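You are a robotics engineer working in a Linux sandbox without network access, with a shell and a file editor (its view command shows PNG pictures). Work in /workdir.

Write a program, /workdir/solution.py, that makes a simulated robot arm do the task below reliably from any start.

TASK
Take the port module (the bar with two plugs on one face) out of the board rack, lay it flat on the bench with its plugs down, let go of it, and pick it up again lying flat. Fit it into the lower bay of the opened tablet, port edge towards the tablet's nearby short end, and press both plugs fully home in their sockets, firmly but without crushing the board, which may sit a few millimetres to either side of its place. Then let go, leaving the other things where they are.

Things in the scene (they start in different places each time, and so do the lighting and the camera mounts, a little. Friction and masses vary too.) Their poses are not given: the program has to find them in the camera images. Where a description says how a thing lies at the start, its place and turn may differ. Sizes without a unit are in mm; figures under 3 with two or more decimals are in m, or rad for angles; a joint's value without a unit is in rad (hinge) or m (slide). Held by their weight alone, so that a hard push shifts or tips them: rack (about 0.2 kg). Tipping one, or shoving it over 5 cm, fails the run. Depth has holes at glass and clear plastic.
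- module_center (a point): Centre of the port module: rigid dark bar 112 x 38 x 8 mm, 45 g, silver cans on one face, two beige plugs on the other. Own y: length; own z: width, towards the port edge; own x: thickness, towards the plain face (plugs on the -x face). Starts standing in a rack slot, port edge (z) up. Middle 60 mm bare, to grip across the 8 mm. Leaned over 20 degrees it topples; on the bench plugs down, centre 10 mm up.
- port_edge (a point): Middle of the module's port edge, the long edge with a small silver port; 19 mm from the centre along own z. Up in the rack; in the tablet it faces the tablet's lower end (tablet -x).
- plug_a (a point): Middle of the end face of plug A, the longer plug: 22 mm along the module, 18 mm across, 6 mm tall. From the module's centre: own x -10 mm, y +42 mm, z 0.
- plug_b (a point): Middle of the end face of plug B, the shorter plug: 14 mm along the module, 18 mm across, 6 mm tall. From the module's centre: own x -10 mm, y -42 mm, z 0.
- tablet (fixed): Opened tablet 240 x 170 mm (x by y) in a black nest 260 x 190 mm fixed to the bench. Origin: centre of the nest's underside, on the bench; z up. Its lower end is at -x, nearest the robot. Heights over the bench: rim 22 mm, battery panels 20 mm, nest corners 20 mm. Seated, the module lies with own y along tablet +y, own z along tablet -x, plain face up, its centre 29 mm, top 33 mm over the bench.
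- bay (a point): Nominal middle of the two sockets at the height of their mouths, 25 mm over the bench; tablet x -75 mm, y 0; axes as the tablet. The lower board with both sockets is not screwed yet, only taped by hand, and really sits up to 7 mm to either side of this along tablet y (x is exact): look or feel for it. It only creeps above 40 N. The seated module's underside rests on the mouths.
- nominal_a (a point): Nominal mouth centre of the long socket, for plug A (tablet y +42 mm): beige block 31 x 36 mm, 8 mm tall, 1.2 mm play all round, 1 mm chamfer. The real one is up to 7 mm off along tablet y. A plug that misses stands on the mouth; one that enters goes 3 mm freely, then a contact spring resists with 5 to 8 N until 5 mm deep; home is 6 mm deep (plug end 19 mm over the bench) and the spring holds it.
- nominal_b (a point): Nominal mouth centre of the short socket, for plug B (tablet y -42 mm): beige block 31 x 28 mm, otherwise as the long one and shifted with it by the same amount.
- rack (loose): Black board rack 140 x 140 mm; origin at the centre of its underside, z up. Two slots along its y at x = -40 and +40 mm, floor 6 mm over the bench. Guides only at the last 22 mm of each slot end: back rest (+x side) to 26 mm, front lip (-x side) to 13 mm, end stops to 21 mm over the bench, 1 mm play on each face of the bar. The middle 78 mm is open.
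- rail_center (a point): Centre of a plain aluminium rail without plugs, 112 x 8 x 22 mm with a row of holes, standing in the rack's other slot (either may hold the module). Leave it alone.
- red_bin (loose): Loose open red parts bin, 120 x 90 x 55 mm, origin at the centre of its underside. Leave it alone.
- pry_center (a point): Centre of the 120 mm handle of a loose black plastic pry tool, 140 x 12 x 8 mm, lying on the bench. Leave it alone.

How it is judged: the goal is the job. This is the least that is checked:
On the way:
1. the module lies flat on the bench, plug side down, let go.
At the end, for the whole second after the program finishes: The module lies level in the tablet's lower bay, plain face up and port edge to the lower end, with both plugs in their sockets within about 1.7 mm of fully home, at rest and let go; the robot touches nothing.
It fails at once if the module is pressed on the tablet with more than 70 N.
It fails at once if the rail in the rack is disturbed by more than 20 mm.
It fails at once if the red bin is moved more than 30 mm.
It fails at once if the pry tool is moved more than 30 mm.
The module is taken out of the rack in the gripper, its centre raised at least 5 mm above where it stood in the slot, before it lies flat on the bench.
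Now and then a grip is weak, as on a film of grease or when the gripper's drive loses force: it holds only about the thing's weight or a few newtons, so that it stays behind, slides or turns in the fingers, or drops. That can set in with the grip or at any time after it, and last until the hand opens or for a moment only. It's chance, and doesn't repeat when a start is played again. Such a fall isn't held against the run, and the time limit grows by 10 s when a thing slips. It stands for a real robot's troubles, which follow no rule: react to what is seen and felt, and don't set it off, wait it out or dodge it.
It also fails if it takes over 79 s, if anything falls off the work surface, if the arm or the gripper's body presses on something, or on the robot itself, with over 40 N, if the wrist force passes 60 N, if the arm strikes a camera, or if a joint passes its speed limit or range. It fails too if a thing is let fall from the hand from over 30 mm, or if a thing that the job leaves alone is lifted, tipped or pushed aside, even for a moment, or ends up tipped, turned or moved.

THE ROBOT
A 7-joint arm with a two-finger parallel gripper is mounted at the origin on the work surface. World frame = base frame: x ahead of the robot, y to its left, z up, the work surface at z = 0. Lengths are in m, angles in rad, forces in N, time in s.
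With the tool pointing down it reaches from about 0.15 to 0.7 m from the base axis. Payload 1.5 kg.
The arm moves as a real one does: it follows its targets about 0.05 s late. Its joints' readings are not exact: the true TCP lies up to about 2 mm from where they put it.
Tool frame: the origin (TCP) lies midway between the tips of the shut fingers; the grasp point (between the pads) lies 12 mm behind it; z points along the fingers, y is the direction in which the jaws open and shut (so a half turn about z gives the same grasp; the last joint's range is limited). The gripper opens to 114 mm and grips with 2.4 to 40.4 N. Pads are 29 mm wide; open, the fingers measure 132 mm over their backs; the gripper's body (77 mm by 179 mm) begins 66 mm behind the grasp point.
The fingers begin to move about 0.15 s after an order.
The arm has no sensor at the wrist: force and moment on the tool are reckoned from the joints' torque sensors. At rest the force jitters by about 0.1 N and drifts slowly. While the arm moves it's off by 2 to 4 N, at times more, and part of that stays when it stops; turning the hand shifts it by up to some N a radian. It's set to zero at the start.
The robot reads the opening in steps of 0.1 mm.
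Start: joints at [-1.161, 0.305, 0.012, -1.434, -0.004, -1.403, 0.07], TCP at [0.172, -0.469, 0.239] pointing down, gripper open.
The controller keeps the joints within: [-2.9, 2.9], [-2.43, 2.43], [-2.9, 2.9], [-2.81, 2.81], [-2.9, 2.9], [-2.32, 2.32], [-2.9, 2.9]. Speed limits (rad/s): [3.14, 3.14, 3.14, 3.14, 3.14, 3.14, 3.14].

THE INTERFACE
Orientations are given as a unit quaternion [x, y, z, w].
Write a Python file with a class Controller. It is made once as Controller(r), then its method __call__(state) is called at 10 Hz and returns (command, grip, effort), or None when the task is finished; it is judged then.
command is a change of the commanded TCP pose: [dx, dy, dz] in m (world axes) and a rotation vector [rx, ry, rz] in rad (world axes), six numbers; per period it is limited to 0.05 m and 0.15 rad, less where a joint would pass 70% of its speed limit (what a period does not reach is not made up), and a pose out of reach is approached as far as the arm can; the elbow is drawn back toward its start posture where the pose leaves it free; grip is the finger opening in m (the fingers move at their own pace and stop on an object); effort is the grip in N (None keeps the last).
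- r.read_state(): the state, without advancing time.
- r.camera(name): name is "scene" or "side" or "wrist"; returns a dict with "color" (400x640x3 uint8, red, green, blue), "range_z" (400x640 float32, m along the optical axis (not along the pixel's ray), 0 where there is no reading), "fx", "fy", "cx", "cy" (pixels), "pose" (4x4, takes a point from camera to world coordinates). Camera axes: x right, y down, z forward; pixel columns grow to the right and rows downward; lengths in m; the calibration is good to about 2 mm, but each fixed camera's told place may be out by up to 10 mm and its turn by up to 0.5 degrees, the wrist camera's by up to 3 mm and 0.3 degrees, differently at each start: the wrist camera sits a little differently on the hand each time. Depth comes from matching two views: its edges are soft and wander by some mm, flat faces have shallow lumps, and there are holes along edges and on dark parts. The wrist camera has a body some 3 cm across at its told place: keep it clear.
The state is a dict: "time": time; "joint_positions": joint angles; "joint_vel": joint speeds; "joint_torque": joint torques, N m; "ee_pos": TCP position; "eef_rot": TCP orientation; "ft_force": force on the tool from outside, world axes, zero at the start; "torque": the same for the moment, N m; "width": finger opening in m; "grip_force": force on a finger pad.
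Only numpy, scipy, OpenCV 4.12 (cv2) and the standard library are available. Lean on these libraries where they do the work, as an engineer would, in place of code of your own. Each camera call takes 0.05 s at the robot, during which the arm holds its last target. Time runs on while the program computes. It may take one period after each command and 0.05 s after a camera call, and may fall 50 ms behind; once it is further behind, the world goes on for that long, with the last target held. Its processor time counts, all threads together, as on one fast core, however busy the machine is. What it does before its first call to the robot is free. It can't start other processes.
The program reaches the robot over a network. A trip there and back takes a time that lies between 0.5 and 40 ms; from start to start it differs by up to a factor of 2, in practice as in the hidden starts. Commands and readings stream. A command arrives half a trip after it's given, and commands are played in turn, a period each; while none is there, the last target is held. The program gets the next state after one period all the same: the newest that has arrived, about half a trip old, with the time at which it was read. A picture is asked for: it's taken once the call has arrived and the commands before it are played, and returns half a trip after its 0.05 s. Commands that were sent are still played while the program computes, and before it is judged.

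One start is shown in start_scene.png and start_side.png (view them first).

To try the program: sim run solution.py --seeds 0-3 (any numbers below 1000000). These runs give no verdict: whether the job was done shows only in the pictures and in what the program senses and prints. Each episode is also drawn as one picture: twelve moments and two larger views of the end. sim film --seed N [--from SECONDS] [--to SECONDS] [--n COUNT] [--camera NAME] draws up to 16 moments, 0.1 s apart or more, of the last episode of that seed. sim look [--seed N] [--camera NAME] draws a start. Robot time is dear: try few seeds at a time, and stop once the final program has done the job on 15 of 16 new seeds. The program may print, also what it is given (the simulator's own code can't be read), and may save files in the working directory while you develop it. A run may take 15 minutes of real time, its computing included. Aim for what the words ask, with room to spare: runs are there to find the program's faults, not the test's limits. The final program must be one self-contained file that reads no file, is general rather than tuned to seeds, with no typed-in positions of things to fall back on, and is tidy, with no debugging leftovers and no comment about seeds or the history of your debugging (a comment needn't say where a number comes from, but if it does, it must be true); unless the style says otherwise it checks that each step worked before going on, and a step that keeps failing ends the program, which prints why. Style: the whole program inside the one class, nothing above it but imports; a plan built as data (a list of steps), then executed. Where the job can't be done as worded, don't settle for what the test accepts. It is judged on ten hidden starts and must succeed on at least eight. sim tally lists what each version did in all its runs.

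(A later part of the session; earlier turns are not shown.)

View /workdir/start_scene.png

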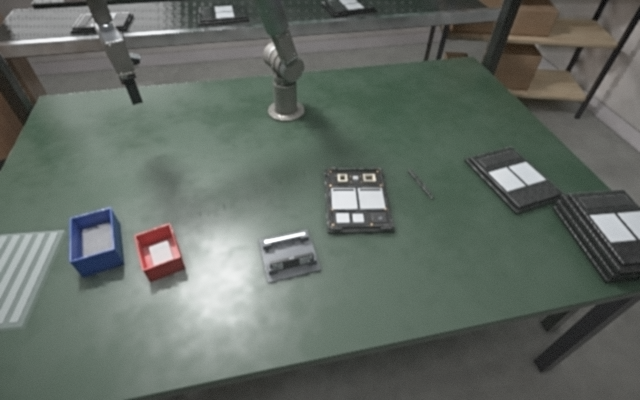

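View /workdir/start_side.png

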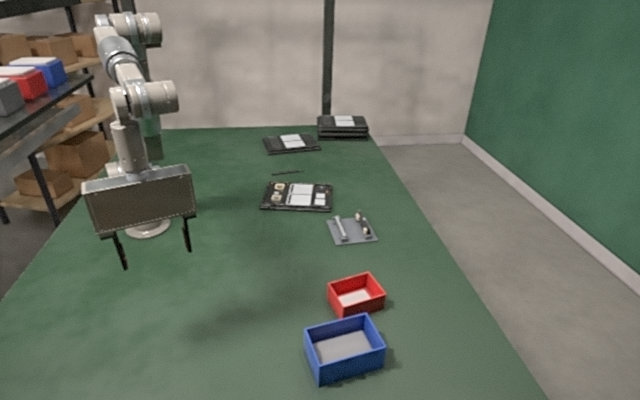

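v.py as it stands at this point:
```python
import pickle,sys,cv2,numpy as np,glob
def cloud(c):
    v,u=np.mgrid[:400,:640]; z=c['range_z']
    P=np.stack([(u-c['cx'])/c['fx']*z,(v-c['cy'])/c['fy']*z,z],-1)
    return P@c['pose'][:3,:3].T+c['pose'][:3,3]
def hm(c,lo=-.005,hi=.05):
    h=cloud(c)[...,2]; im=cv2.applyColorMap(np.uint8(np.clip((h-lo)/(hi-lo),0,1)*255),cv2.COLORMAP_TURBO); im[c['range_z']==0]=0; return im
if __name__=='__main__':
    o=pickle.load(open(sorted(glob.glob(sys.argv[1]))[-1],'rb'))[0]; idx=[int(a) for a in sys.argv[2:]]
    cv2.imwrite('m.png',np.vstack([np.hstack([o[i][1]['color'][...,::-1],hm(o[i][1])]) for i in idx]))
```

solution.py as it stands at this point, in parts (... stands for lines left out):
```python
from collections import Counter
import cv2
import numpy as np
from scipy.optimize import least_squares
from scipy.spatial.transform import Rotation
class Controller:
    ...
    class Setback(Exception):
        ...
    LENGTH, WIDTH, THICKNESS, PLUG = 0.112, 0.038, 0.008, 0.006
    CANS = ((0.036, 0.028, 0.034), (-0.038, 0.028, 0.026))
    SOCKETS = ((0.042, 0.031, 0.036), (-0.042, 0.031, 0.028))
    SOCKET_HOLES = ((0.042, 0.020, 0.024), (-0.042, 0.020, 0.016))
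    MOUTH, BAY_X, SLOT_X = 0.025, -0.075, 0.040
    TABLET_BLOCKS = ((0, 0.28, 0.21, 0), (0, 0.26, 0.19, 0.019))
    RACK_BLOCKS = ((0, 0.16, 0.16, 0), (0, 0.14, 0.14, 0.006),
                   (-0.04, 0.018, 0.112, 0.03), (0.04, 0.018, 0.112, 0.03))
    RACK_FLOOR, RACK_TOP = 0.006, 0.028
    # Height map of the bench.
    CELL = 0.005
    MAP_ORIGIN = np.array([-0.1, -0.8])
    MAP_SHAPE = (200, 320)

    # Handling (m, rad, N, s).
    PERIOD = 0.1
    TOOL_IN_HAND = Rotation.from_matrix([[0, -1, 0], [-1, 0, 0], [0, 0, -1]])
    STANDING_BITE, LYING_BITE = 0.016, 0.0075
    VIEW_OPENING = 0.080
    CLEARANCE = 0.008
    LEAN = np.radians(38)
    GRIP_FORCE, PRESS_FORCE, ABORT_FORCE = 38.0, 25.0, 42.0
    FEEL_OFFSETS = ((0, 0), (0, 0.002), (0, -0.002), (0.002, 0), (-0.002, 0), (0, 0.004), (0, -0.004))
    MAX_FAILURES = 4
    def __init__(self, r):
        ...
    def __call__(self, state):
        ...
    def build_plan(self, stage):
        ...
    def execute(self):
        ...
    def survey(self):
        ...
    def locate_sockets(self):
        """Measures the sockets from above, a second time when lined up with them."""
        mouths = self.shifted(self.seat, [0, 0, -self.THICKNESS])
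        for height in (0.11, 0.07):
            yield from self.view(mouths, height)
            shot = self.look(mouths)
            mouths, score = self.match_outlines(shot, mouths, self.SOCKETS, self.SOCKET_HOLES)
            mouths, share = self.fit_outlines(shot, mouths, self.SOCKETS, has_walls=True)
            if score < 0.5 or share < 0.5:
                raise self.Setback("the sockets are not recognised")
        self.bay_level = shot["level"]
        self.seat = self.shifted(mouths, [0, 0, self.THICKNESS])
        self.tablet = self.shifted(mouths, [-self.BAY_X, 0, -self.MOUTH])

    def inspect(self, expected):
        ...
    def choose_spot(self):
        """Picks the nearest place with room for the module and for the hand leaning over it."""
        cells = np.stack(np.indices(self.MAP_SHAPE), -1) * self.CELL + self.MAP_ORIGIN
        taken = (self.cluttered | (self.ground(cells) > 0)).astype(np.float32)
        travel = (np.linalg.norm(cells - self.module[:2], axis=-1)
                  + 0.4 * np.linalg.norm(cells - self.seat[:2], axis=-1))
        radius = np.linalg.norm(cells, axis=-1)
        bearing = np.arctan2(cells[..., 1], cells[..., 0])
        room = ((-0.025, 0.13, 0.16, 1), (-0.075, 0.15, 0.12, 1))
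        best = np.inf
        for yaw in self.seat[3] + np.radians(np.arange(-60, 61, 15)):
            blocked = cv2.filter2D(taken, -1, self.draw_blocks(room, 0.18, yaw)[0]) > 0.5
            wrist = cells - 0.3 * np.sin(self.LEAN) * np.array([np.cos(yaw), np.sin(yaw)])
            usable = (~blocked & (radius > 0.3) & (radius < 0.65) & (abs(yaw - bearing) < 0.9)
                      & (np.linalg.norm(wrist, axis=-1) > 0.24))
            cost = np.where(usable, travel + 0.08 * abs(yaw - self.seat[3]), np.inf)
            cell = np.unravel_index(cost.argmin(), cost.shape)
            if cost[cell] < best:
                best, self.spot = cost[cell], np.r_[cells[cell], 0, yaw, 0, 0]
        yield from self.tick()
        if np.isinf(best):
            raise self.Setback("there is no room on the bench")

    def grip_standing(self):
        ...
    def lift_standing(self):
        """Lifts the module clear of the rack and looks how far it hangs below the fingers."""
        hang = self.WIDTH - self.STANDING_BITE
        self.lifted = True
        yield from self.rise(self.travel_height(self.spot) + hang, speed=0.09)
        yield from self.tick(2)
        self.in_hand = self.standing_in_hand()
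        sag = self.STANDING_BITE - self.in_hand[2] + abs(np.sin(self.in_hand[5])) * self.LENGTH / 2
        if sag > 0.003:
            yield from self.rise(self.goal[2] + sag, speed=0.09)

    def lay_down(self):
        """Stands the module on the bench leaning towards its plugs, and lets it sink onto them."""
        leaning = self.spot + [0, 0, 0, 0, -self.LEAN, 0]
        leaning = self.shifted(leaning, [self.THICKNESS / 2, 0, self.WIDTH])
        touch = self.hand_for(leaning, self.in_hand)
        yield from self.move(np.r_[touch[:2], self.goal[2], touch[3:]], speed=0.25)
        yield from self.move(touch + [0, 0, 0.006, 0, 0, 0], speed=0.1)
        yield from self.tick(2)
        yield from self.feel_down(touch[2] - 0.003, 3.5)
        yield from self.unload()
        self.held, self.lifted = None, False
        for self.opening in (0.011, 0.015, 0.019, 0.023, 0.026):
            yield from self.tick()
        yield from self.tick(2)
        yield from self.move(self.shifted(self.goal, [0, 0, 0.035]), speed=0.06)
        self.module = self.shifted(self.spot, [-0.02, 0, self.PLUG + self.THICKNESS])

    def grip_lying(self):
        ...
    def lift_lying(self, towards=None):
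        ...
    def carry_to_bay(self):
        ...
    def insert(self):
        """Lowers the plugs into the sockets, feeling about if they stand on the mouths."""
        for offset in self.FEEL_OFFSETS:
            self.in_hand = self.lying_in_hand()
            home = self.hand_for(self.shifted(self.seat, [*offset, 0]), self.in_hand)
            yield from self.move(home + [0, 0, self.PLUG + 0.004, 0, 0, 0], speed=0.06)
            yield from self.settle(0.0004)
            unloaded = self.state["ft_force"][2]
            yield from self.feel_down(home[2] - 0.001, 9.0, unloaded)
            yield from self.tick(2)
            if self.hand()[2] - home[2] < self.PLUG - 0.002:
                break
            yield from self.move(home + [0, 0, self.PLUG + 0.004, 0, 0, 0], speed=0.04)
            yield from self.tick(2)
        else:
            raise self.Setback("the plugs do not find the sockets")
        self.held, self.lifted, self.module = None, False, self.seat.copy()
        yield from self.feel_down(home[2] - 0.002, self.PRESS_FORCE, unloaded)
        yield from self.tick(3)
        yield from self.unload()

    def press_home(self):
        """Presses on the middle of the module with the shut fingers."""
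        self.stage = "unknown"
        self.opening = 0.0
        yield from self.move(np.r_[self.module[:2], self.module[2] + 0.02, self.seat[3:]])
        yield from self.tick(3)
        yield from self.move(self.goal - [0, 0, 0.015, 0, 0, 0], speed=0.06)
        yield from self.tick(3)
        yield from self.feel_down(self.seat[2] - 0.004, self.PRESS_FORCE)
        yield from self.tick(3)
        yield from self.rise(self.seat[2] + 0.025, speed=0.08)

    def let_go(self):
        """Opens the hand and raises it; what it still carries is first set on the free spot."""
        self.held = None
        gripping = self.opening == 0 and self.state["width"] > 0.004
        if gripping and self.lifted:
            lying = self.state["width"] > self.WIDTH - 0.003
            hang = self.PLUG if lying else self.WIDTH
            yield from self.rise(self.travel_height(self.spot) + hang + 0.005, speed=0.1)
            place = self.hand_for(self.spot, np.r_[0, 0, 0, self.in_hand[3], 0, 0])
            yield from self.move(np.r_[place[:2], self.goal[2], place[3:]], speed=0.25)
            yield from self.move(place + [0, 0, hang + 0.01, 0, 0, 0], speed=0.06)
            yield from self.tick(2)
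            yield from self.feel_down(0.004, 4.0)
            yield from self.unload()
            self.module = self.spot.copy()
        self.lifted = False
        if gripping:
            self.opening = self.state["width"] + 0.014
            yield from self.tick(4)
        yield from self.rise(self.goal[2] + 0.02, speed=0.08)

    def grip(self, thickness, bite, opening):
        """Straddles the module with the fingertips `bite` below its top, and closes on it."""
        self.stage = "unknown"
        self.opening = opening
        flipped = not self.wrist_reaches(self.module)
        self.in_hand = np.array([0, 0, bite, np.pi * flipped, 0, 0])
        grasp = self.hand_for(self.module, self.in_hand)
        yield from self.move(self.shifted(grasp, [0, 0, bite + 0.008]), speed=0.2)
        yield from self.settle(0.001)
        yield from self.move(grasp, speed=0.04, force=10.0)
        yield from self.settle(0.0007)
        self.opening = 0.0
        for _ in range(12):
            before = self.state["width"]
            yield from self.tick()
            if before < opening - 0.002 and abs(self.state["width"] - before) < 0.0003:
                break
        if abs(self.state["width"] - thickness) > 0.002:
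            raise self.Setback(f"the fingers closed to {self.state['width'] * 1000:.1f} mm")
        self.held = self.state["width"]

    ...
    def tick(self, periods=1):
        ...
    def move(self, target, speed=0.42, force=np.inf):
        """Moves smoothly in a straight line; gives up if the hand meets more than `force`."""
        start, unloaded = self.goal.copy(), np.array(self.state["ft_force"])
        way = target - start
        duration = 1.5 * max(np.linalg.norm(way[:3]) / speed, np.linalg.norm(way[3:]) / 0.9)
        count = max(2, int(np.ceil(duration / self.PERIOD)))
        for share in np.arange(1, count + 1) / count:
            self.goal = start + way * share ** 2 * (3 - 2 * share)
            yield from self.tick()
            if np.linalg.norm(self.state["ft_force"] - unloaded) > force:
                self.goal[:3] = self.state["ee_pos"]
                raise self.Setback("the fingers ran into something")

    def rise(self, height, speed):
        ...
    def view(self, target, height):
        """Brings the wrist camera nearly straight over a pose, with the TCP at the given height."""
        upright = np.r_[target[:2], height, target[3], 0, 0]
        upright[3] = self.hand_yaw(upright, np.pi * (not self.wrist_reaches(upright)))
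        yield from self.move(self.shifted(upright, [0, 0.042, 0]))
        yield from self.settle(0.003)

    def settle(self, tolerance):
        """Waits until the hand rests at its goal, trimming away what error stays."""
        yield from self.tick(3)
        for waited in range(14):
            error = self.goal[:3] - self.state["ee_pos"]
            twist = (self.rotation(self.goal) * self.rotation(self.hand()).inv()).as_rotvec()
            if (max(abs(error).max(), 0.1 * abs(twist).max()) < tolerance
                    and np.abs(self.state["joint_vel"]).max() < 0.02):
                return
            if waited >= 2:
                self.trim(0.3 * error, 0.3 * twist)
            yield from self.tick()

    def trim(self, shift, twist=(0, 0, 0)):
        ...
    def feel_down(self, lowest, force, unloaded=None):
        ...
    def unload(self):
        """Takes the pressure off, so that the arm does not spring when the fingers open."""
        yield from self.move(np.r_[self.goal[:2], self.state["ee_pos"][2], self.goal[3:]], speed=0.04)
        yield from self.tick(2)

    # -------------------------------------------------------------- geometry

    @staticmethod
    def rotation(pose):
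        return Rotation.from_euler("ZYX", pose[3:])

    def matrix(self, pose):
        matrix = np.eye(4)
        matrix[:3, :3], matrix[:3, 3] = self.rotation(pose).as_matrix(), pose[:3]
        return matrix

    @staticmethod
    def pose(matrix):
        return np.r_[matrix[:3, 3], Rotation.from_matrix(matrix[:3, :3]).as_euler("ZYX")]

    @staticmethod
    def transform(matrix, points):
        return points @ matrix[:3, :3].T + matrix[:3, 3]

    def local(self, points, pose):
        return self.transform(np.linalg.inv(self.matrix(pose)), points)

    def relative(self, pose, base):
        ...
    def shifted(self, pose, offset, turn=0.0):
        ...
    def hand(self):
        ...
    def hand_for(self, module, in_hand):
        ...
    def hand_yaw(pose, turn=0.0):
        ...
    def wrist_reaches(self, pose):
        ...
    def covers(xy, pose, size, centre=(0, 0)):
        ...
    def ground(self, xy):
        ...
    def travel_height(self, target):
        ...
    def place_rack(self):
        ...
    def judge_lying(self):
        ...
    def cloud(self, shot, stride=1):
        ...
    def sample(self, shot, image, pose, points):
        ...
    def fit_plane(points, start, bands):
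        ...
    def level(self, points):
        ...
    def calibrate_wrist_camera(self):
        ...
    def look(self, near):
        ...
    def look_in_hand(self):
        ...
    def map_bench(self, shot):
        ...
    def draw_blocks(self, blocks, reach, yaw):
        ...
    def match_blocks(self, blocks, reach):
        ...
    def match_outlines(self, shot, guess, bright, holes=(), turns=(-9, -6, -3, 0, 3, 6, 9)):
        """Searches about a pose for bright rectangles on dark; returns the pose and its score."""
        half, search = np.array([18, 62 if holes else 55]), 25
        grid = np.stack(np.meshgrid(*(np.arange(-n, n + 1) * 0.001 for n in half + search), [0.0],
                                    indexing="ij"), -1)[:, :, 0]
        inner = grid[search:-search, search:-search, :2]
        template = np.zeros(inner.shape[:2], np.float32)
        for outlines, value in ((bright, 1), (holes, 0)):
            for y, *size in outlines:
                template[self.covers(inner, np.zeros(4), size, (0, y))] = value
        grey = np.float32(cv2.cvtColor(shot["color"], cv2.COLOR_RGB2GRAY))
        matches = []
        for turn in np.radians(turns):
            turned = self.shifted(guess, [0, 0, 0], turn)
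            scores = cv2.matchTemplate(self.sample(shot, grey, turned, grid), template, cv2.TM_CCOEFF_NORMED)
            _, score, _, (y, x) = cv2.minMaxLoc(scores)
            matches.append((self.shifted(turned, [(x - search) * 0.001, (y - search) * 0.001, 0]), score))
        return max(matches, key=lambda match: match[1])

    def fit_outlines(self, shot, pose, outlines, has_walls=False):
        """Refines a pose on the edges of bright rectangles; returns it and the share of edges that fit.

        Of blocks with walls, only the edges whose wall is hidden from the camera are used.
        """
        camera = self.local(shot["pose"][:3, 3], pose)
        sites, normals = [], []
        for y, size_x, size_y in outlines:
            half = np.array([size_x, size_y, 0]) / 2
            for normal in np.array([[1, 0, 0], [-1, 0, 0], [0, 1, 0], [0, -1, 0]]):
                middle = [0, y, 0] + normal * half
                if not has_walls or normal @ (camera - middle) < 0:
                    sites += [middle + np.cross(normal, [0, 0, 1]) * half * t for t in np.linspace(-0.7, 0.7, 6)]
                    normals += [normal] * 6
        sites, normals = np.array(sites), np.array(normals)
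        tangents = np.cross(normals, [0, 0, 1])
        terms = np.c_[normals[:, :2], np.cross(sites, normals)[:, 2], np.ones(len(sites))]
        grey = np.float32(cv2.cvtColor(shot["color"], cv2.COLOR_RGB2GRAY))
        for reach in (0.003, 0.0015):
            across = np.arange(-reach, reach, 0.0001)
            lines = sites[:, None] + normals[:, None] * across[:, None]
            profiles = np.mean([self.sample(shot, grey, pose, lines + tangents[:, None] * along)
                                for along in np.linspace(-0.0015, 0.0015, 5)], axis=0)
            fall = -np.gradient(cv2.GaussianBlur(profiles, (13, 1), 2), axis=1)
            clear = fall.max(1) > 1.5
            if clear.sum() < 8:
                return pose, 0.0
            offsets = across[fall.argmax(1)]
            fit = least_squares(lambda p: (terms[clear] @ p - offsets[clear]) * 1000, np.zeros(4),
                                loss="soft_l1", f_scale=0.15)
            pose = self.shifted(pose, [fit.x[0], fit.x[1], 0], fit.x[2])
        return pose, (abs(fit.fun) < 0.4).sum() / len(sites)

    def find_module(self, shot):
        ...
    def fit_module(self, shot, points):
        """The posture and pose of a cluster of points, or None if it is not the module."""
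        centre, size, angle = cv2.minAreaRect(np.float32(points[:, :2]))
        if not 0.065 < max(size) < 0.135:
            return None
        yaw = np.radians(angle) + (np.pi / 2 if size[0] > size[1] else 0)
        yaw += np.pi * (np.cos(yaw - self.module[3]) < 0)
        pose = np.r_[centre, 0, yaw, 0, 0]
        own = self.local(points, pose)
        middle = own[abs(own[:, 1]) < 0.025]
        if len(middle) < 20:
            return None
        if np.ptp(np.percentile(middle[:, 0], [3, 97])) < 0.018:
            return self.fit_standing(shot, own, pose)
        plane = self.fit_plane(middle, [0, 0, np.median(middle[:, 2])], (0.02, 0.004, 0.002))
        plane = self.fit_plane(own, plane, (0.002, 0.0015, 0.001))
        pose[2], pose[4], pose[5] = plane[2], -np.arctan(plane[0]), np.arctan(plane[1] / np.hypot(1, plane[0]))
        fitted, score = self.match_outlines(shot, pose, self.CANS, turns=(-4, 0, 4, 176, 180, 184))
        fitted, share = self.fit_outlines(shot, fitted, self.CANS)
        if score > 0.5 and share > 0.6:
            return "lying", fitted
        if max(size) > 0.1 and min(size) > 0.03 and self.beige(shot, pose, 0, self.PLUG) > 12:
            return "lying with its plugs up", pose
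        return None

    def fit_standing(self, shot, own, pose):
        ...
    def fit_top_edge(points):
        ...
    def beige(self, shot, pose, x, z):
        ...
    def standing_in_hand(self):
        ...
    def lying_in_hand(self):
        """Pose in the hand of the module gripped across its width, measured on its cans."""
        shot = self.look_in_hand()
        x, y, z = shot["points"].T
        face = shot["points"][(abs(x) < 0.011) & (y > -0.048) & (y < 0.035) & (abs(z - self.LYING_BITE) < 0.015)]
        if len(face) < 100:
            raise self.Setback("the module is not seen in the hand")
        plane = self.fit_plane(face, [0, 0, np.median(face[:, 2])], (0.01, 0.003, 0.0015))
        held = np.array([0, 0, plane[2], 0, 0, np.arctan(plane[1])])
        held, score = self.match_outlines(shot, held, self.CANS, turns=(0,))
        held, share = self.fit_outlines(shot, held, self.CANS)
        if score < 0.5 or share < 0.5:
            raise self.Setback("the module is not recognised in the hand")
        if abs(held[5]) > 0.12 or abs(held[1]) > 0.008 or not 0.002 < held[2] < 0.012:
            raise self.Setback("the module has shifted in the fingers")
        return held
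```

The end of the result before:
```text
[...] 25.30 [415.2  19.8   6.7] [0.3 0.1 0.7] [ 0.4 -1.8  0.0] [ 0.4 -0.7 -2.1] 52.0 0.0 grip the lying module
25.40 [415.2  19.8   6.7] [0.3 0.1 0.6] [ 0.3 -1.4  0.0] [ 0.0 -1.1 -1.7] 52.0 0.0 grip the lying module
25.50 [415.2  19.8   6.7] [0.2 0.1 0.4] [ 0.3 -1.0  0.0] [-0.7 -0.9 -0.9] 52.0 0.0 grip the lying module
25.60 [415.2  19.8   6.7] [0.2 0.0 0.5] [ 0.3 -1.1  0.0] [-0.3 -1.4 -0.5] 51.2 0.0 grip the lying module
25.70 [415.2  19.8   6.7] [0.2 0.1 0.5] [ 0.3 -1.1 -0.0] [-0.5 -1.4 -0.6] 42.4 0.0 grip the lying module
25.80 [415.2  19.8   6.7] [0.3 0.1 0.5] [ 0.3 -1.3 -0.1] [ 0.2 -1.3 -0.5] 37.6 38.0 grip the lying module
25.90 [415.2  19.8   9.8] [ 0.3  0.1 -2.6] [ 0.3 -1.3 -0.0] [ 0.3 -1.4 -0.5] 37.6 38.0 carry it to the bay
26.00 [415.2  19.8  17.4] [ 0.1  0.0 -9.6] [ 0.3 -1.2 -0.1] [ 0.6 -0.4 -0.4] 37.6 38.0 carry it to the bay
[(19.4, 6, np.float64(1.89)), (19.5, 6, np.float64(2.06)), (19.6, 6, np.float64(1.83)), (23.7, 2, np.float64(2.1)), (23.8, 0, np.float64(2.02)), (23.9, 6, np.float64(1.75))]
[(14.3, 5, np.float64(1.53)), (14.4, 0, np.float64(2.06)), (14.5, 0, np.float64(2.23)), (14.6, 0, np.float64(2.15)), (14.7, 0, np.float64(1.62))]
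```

```bash
cd /workdir; python3 v.py data/r_1799217994.pkl 3 7 8 9; python3 - <<'E'
import pickle,numpy as np
np.set_printoptions(suppress=True,precision=2)
log=pickle.load(open('data/r_1799217994.pkl','rb'))[1]
for s,*_ in log:
    if 13.6<s['time']<15.5 or 22.8<s['time']<23.4: print(round(s['time'],1),s['joint_positions'],s['joint_vel'])
E
```

View /workdir/m.png

```text
13.7 [-0.11  0.63  0.04 -1.43 -0.03 -1.07  1.43] [ 0.01 -0.13 -0.   -0.17 -0.01  0.25  0.08]
13.8 [-0.1   0.61  0.04 -1.47 -0.02 -1.03  1.43] [ 0.1  -0.36 -0.09 -0.65  0.14  0.54  0.1 ]
13.9 [-0.09  0.57  0.03 -1.55 -0.01 -0.96  1.45] [ 0.19 -0.54 -0.16 -0.99  0.17  0.95  0.18]
14.0 [-0.07  0.51  0.01 -1.66  0.01 -0.85  1.47] [ 0.31 -0.66 -0.22 -1.2   0.18  1.19  0.28]
14.1 [-0.03  0.44 -0.02 -1.78  0.02 -0.73  1.5 ] [ 0.47 -0.7  -0.29 -1.32  0.11  1.38  0.41]
14.2 [ 0.03  0.37 -0.05 -1.92  0.03 -0.58  1.56] [ 0.72 -0.66 -0.43 -1.34 -0.08  1.49  0.77]
14.3 [ 0.12  0.31 -0.11 -2.05  0.   -0.43  1.65] [ 1.18 -0.51 -0.78 -1.27 -0.47  1.53  1.16]
14.4 [ 0.27  0.27 -0.22 -2.17 -0.06 -0.28  1.8 ] [ 2.06 -0.16 -1.61 -1.06 -0.93  1.47  1.74]
14.5 [ 0.49  0.27 -0.39 -2.26 -0.14 -0.16  1.97] [ 2.23  0.23 -1.8  -0.6  -0.5   1.08  1.38]
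14.6 [ 0.71  0.3  -0.57 -2.31 -0.17 -0.06  2.08] [ 2.15  0.52 -1.79 -0.48  0.01  0.9   0.93]
14.7 [ 0.91  0.36 -0.73 -2.35 -0.15  0.02  2.15] [ 1.62  0.51 -1.15 -0.36  0.57  0.68  0.28]
14.8 [ 1.03  0.4  -0.81 -2.38 -0.09  0.07  2.16] [ 0.59  0.22 -0.42 -0.15  0.43  0.26 -0.  ]
14.9 [ 1.06  0.41 -0.83 -2.39 -0.06  0.09  2.15] [-0.05  0.1   0.01 -0.04  0.21  0.18 -0.15]
15.0 [ 1.04  0.42 -0.82 -2.4  -0.04  0.12  2.14] [-0.34  0.18  0.32 -0.09  0.17  0.3  -0.14]
15.1 [ 1.    0.44 -0.78 -2.41 -0.03  0.15  2.13] [-0.4   0.22  0.4  -0.1   0.17  0.37 -0.14]
15.2 [ 0.96  0.46 -0.74 -2.41 -0.01  0.18  2.11] [-0.35  0.19  0.35 -0.09  0.18  0.32 -0.14]
15.3 [ 0.93  0.48 -0.71 -2.42  0.    0.21  2.1 ] [-0.25  0.08  0.19 -0.04  0.09  0.18 -0.16]
15.4 [ 0.91  0.48 -0.7  -2.42  0.03  0.22  2.08] [-0.05 -0.01  0.07 -0.01  0.17  0.02 -0.27]
22.9 [ 0.29  0.41 -0.2  -1.98  0.12 -0.77  1.75] [-0.04 -0.01  0.05 -0.01 -0.03  0.    0.03]
23.0 [ 0.29  0.41 -0.2  -1.98  0.11 -0.77  1.76] [-0.03 -0.01  0.04 -0.01 -0.03  0.    0.03]
23.1 [ 0.28  0.41 -0.2  -1.98  0.11 -0.77  1.76] [-0.03 -0.01  0.04 -0.01 -0.03  0.    0.02]
23.2 [ 0.28  0.41 -0.19 -1.98  0.11 -0.77  1.76] [-0.03 -0.01  0.04 -0.01 -0.02  0.    0.02]
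23.3 [ 0.28  0.4  -0.19 -1.98  0.11 -0.77  1.76] [-0.03 -0.01  0.04 -0.01 -0.02  0.    0.02]
```

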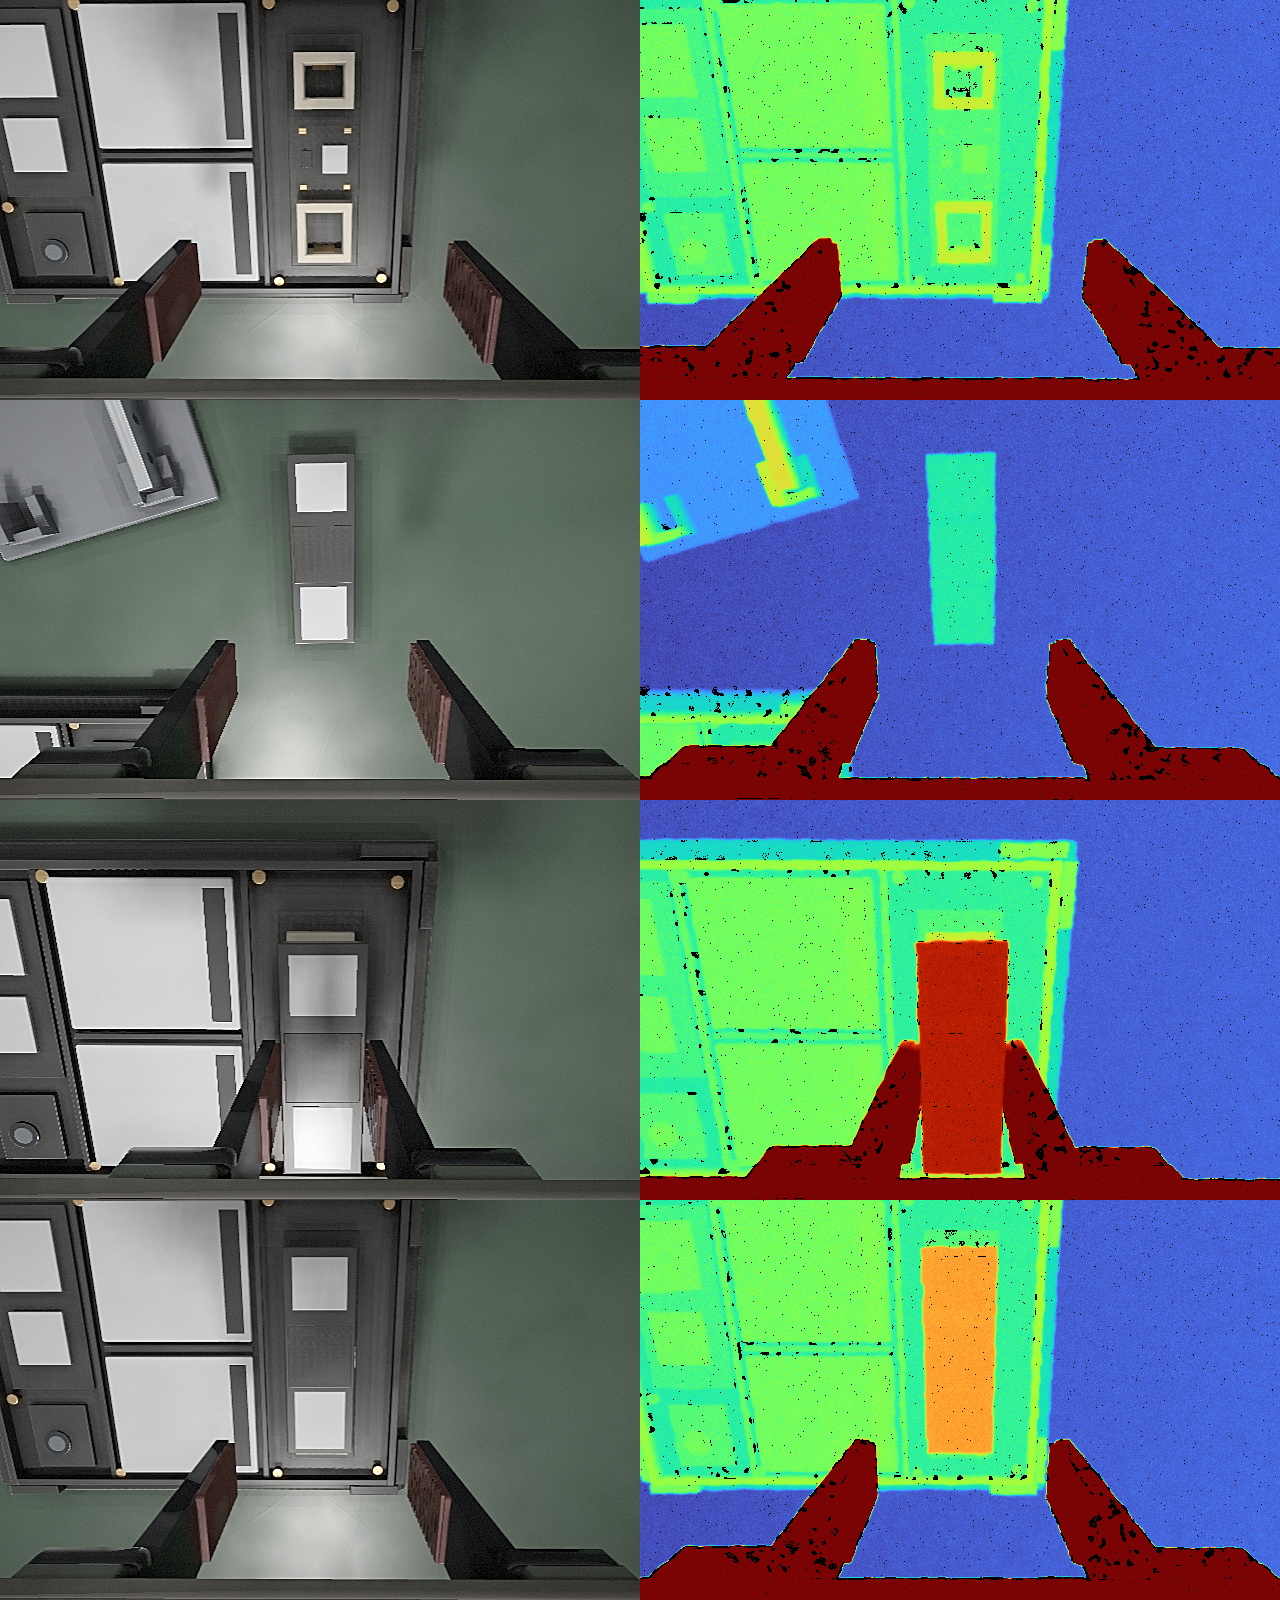

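```bash
cd /workdir; cat > ed.py <<'E'
def edit(*pairs):
    s=open('/workdir/solution.py').read()
    for a,b in pairs:
        assert s.count(a)==1,(s.count(a),a)
        s=s.replace(a,b)
    open('/workdir/solution.py','w').write(s)
    open('/workdir/dev.py','w').write(s+open('/workdir/devtail.py').read())
E
python3 - <<'E'
from ed import edit
edit(('''        duration = 1.5 * max(np.linalg.norm(way[:3]) / speed, np.linalg.norm(way[3:]) / 0.9)
''','''        distance = np.linalg.norm(way[:3])
        duration = max(1.5 * distance / speed, np.sqrt(6 * distance / self.ACCELERATION),
                       1.5 * abs(way[3]) / self.YAW_RATE, 1.5 * np.hypot(*way[4:]) / self.TILT_RATE)
'''),
('''    TOOL_IN_HAND =''','''    ACCELERATION, YAW_RATE, TILT_RATE = 1.0, 0.9, 0.6
    TOOL_IN_HAND ='''),
('''        yield from self.tick(3)
        for waited in range(14):
''','''        yield from self.tick(2)
        for waited in range(14):
            before = np.array(self.state["ee_pos"])
            yield from self.tick()
'''),
('''            if (max(abs(error).max(), 0.1 * abs(twist).max()) < tolerance
                    and np.abs(self.state["joint_vel"]).max() < 0.02):
                return
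            if waited >= 2:
                self.trim(0.3 * error, 0.3 * twist)
            yield from self.tick()
''','''            drift = self.state["ee_pos"] - before
            if max(abs(error).max(), 0.1 * abs(twist).max(), 2 * abs(drift).max()) < tolerance:
                return
            if waited >= 2:
                self.trim(0.2 * error, 0.2 * twist)
'''),
('self.settle(0.003)','self.settle(0.002)'),
('self.settle(0.001)','self.settle(0.0015)'),
('self.settle(0.0007)','self.settle(0.0008)'),
('self.settle(0.0004)','self.settle(0.0006)'),
('axis=-1) > 0.24))','axis=-1) > 0.27))'),
('''self.travel_height(self.spot) + hang, speed=0.09)''','''self.travel_height(self.spot) + hang, speed=0.055)'''),
('''        yield from self.move(np.r_[touch[:2], self.goal[2], touch[3:]], speed=0.25)''','''        yield from self.move(np.r_[touch[:2], self.goal[2], touch[3:]], speed=0.2)'''),
('''self.state["width"] + 0.014''','''self.state["width"] + 0.018'''),
('''        yield from self.move(np.r_[self.goal[:2], self.state["ee_pos"][2], self.goal[3:]], speed=0.04)
        yield from self.tick(2)''','''        yield from self.move(np.r_[self.goal[:2], self.state["ee_pos"][2] + 0.0015, self.goal[3:]], speed=0.04)
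        yield from self.tick(2)'''),
('''        matches = []
''','''        template = self.high_pass(template)
        matches = []
'''),
('''            scores = cv2.matchTemplate(self.sample(shot, grey, turned, grid), template, cv2.TM_CCOEFF_NORMED)
''','''            top_view = self.high_pass(self.sample(shot, grey, turned, grid))
            scores = cv2.matchTemplate(top_view, template, cv2.TM_CCOEFF_NORMED)
'''),
('''    def fit_outlines(''','''    @staticmethod
    def high_pass(image):
        """Keeps edges and drops the broad changes in brightness that glare causes."""
        return cv2.GaussianBlur(image, (0, 0), 0.8) - cv2.GaussianBlur(image, (0, 0), 3)

    def fit_outlines('''),
('''            if score < 0.5 or share < 0.5:
                raise self.Setback("the sockets''','''            if score < 0.35 or share < 0.5:
                raise self.Setback("the sockets'''),
('if score > 0.5 and share > 0.6:','if score > 0.35 and share > 0.5:'),
('''        held, score = self.match_outlines(shot, held, self.CANS, turns=(0,))
        held, share = self.fit_outlines(shot, held, self.CANS)
        if score < 0.5 or share < 0.5:
            raise self.Setback("the module is not recognised in the hand")
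''','''        fitted, score = self.match_outlines(shot, held, self.CANS, turns=(0,))
        fitted, share = self.fit_outlines(shot, fitted, self.CANS)
        if score > 0.35 and share > 0.5:
            held = fitted
        else:                             # glare hides the cans: go by the near end, seen in depth
            x, y, z = self.local(shot["points"], held).T
            held[1] = np.percentile(y[(abs(x) < 0.011) & (abs(z) < 0.003) & (y < 0)], 1) + self.LENGTH / 2
'''))
E
cat >> devtail.py <<'E'
    def tick(self,periods=1):
        for _ in range(periods):
            yield from super().tick()
            w=bool(self.held) and self.state['grip_force']<30
            if w and not getattr(self,'_w',0): print('      WEAK %.1f'%self.state['time'],self.state['grip_force'])
            self._w=w
E
cat solution.py devtail.py > dev.py; python3 t.py | head -14; sim run dev.py --seeds 4-7
```

```text
[600. 170.   0.   0.   0.   0.] [ 640.  -100.     0.  -209.4    0.     0. ] [[-1000.     -0.1     0.5     0.1]
 [   -0.    962.3   272.1   -76.3]
 [   -0.5   272.1  -962.3   165. ]
 [    0.      0.      0.   1000. ]] 0.00035726069613591267
[525.1 168.   25.   52.4   0.    0. ] 0.7572261691093445
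[525.2 167.9  25.   35.9   0.    0. ] 0.9761904761904762
[525.2 167.9  25.   35.9   0.    0. ] 0.8178447484970093
[525.3 167.8  25.   35.7   0.    0. ] 1.0
('standing', array([ 683.3, -108.2,   43.9, -202.7,    0. ,   -1. ])) 0.0070686196867184616 0.0510498880000001
[530. -35.   0.   0.   0.   0.] [ 644.1 -100.1    0.  -202.7    0.     0. ] 0.15367136100000023
('standing', array([ 684.1, -107.9,   43.9, -198.2,   -0. ,   -0.9])) 0.007697763808497935 0.06319102100000018
('lying', array([ 519.3,  -73.4,   14.1, -206.3,   -0.3,    0.5])) 0.0010704891724635799 0.11491251900000021
[ 0.   0.  16.3  0.   0.   0. ]
[ 0.   0.  16.4  0.   0.   0. ]
seed 4: ran (33.98 s, 0.27 s of it while the program computed)
  peaks (forces smoothed over 0.04 s; joint_speed as a share of its limit): {'wrist_N': 31.35, 'joint_speed': 0.81}
  printed:
      0.0 survey the bench
      0.5 locate the sockets
          fit [ 527.1  103.6   25.  -182.3    0.     0. ] 1.0 score 0.69
          fit [ 527.1  103.7   25.  -181.9    0.     0. ] 1.0 score 0.82
      4.9 find the module in the rack
          found ('standing', array([ 513.3, -201.6,   44.1,  -40.8,   -0. ,   -4. ])) floor 7.2 level -2.0 rel seat [  41.7 -302.7   11.1  141.1    0.    -4. ]
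          found ('standing', array([ 513. , -201.1,   44.2,  -41.9,    0. ,   -1.9])) floor 7.1 level -1.9 rel seat [  41.3 -302.3   11.2  140.     0.    -1.9]
      8.0 choose a free spot
      8.1 grip the standing module
      11.5 lift the standing module
          inhand [ 0.   0.  15.9  0.   0.   0. ] spot [ 420.  -165.     0.  -181.9    0.     0. ]
      12.6 lay the module down
          felt: above lowest 3.8 [1.9 0.2 5.2] [-0.8  2.1  4.1]
      18.5 check that it lies flat
          fit [ 397.9 -160.7   14.2 -175.6    0.7    0.4] 1.0 score 0.80
          found ('lying', array([ 397.9, -160.7,   14.2, -175.6,    0.7,    0.4])) floor 1.1 level -2.1 rel seat [ -79.2 -283.3  -18.8    6.3    0.7    0.4]
      21.0 grip the lying module
      24.5 carry it to the bay
      26.7 insert the plugs
          fit [-0.3 -0.7  7.2  1.8 -0.   2.2] 0.88 score 0.77
          felt: above lowest 1.4 [ 1.1 -0.   4. ] [-1.8  3.1 13. ]
          felt: above lowest 2.2 [ 1.1 -0.   9.4] [-7.1  2.5 28.6]
      30.9 let go in the bay
      31.7 check that it is seated
          fit [ 528.2  103.5   33.2 -181.6    1.     0.7] 1.0 score 0.85
          found ('lying', array([ 528.2,  103.5,   33.2, -181.6,    1. ,    0.7])) floor 18.4 level -1.8 rel seat [1.1 0.1 0.2 0.3 1.  0.7]
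    Done at 32.6 s: the module is seated.
    data/r_1799218131.pkl
seed 5: ran (40.43 s, 0.22 s of it while the program computed)
  peaks (forces smoothed over 0.04 s; joint_speed as a share of its limit): {'wrist_N': 27.13, 'joint_speed': 0.45}
  printed:
      0.0 survey the bench
      0.5 locate the sockets
          fit [524.2 171.4  25.  -97.8   0.    0. ] 1.0 score 0.81
          fit [524.4 171.4  25.  -97.8   0.    0. ] 1.0 score 0.81
      5.0 find the module in the rack
          found ('standing', array([ 522.1, -180.5,   44. , -564.4,    0. ,   -3.5])) floor 7.0 level -1.1 rel seat [  32.1 -350.5   11.  -466.6    0.    -3.5]
          found ('standing', array([ 522.7, -180.3,   44.4, -567.1,    0. ,   -2.7])) floor 7.2 level -0.9 rel seat [  32.7 -350.3   11.4 -469.3    0.    -2.7]
      8.6 choose a free spot
      8.8 grip the standing module
      11.7 lift the standing module
          WEAK 11.8 6.757204011082649
    12.3 s: could not lift the standing module: the module slipped
      12.3 free the hand
      12.7 look for the module
          found ('standing', array([ 521.5, -179.9,   44.2, -566.8,    0. ,   -4.4])) floor 7.0 level -1.1 rel seat [  31.4 -349.9   11.2 -469.    -0.    -4.4]
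          found ('standing', array([ 522. , -179.4,   44.2, -566.9,    0. ,   -3.7])) floor 7.1 level -0.9 rel seat [  31.9 -349.4   11.2 -469.1    0.    -3.7]
      14.7 choose a free spot
      14.9 grip the standing module
      17.8 lift the standing module
          inhand [ 0.   0.  15.7  0.   0.   0. ] spot [ 635.   -50.     0.  -359.6    0.     0. ]
      18.9 lay the module down
          felt: above lowest 2.6 [1.7 0.2 3.2] [-1.9 -0.1  3.6]
      24.6 check that it lies flat
          fit [ 616.7  -40.6   14.2 -367.3    4.4    0.9] 1.0 score 0.84
          found ('lying', array([ 616.7,  -40.6,   14.2, -367.3,    4.4,    0.9])) floor 1.1 level -0.8 rel seat [ 112.5 -202.   -18.8 -269.5    4.4    0.9]
      26.6 grip the lying module
      30.4 carry it to the bay
      32.3 insert the plugs
          fit [-0.2  0.4  8.  -3.  -0.  -1.2] 0.88 score 0.59
          felt: above lowest 1.5 [0.9 0.4 3.3] [ 0.4 -0.5  8.9]
          felt: above lowest 2.2 [0.9 0.4 8.6] [-3.3 -0.6 26.6]
      37.4 let go in the bay
      38.1 check that it is seated
          fit [525.  171.4  33.3 -94.8  -0.2   0.2] 0.94 score 0.83
          found ('lying', array([525. , 171.4,  33.3, -94.8,  -0.2,   0.2])) floor 17.9 level -0.8 rel seat [ 0.6  0.   0.3  3.  -0.2  0.2]
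    Done at 39.0 s: the module is seated.
    data/r_1799218140.pkl
seed 6: ran (35.03 s, 0.29 s of it while the program computed)
  peaks (forces smoothed over 0.04 s; joint_speed as a share of its limit): {'wrist_N': 25.44, 'joint_speed': 0.47}
  printed:
      0.0 survey the bench
      0.5 locate the sockets
          fit [490.5 228.2  25.  -55.4   0.    0. ] 1.0 score 0.81
          fit [490.4 228.2  25.  -54.3   0.    0. ] 1.0 score 0.83
      6.5 find the module in the rack
          found ('standing', array([ 653.2, -173.1,   43.9, -187.7,    0. ,   -3. ])) floor 7.2 level 3.0 rel seat [ 184.3 -391.9   10.9 -133.4   -0.    -3. ]
          found ('standing', array([ 653.6, -173.9,   44.1, -185. ,    0. ,   -1.5])) floor 7.2 level 3.1 rel seat [ 184.8 -392.7   11.1 -130.7    0.    -1.5]
      10.0 choose a free spot
      10.2 grip the standing module
      13.0 lift the standing module
          inhand [ 0.   0.  16.3  0.   0.   0. ] spot [620.    0.    0.  -54.3   0.    0. ]
      14.1 lay the module down
          felt: above lowest 2.3 [ 2.3 -0.4  3.7] [-0.5 -0.   4.4]
      19.9 check that it lies flat
          fit [599.1   1.6  14.2 -49.9   1.3   0.5] 1.0 score 0.83
          found ('lying', array([599.1,   1.6,  14.2, -49.9,   1.3,   0.5])) floor 1.1 level 3.0 rel seat [ 120.9 -220.4  -18.8    4.4    1.3    0.5]
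      21.9 grip the lying module
      25.6 carry it to the bay
      27.6 insert the plugs
          fit [-0.3 -0.5  7.9  2.  -0.   2. ] 1.0 score 0.84
          felt: above lowest 2.5 [0.4 0.2 2.7] [-3.1 -0.2  8.4]
          felt: above lowest 2.1 [1.  0.3 7.7] [-5.4 -1.9 24.8]
      31.8 let go in the bay
      32.6 check that it is seated
          fit [491.4 228.3  33.2 -52.4   3.9   0.6] 1.0 score 0.83
          found ('lying', array([491.4, 228.3,  33.2, -52.4,   3.9,   0.6])) floor 18.0 level 3.1 rel seat [1.  0.2 0.2 1.9 3.9 0.6]
    Done at 33.6 s: the module is seated.
    data/r_1799218129.pkl
seed 7: ran (32.52 s, 0.25 s of it while the program computed)
  peaks (forces smoothed over 0.04 s; joint_speed as a share of its limit): {'wrist_N': 26.21, 'joint_speed': 0.48}
  printed:
      0.0 survey the bench
      0.5 locate the sockets
          fit [ 443.8  172.6   25.  -119.3    0.     0. ] 1.0 score 0.76
          fit [ 443.9  172.5   25.  -118.5    0.     0. ] 1.0 score 0.82
      5.6 find the module in the rack
          found ('standing', array([ 575.4, -165.1,   44.2,  -69. ,    0. ,   -0.7])) floor 7.1 level 1.4 rel seat [ 170.5 -319.7   11.2   49.6    0.    -0.7]
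          found ('standing', array([ 575.1, -165.9,   44.1,  -70. ,    0. ,   -3.3])) floor 6.9 level 1.4 rel seat [ 170.3 -320.5   11.1   48.5    0.    -3.3]
      8.6 choose a free spot
      8.8 grip the standing module
      12.1 lift the standing module
          inhand [ 0.   0.  16.3  0.   0.   0. ] spot [ 485.  -125.     0.  -118.5    0.     0. ]
      13.2 lay the module down
          felt: above lowest 2.4 [ 2.1 -0.6  3. ] [-1.7  0.   6.5]
      18.9 check that it lies flat
          fit [ 465.3 -121.8   14.2 -115.    -0.7    0.3] 1.0 score 0.83
          found ('lying', array([ 465.3, -121.8,   14.2, -115. ,   -0.7,    0.3])) floor 1.0 level 1.3 rel seat [  56.  -289.7  -18.8    3.6   -0.7    0.3]
      21.0 grip the lying module
      23.4 carry it to the bay
      25.6 insert the plugs
          fit [-0.1 -0.5  8.   2.5 -0.   3.1] 1.0 score 0.83
          felt: above lowest 2.5 [0.1 0.2 2.7] [-0.6 -2.3  8.3]
          felt: above lowest 2.2 [0.3 0.2 6.2] [-4.7 -0.8 26.1]
      29.4 let go in the bay
      30.2 check that it is seated
          fit [ 444.3  172.7   33.2 -117.1    0.5    1.1] 1.0 score 0.81
          found ('lying', array([ 444.3,  172.7,   33.2, -117.1,    0.5,    1.1])) floor 17.3 level 1.3 rel seat [0.4 0.2 0.2 1.4 0.5 1.1]
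    Done at 31.1 s: the module is seated.
    data/r_1799218131.pkl
seed 4 drawn, picture: /workdir/pics/film_20_4.png
seed 5 drawn, picture: /workdir/pics/film_20_5.png
seed 6 drawn, picture: /workdir/pics/film_20_6.png
seed 7 drawn, picture: /workdir/pics/film_20_7.png
4 run
```

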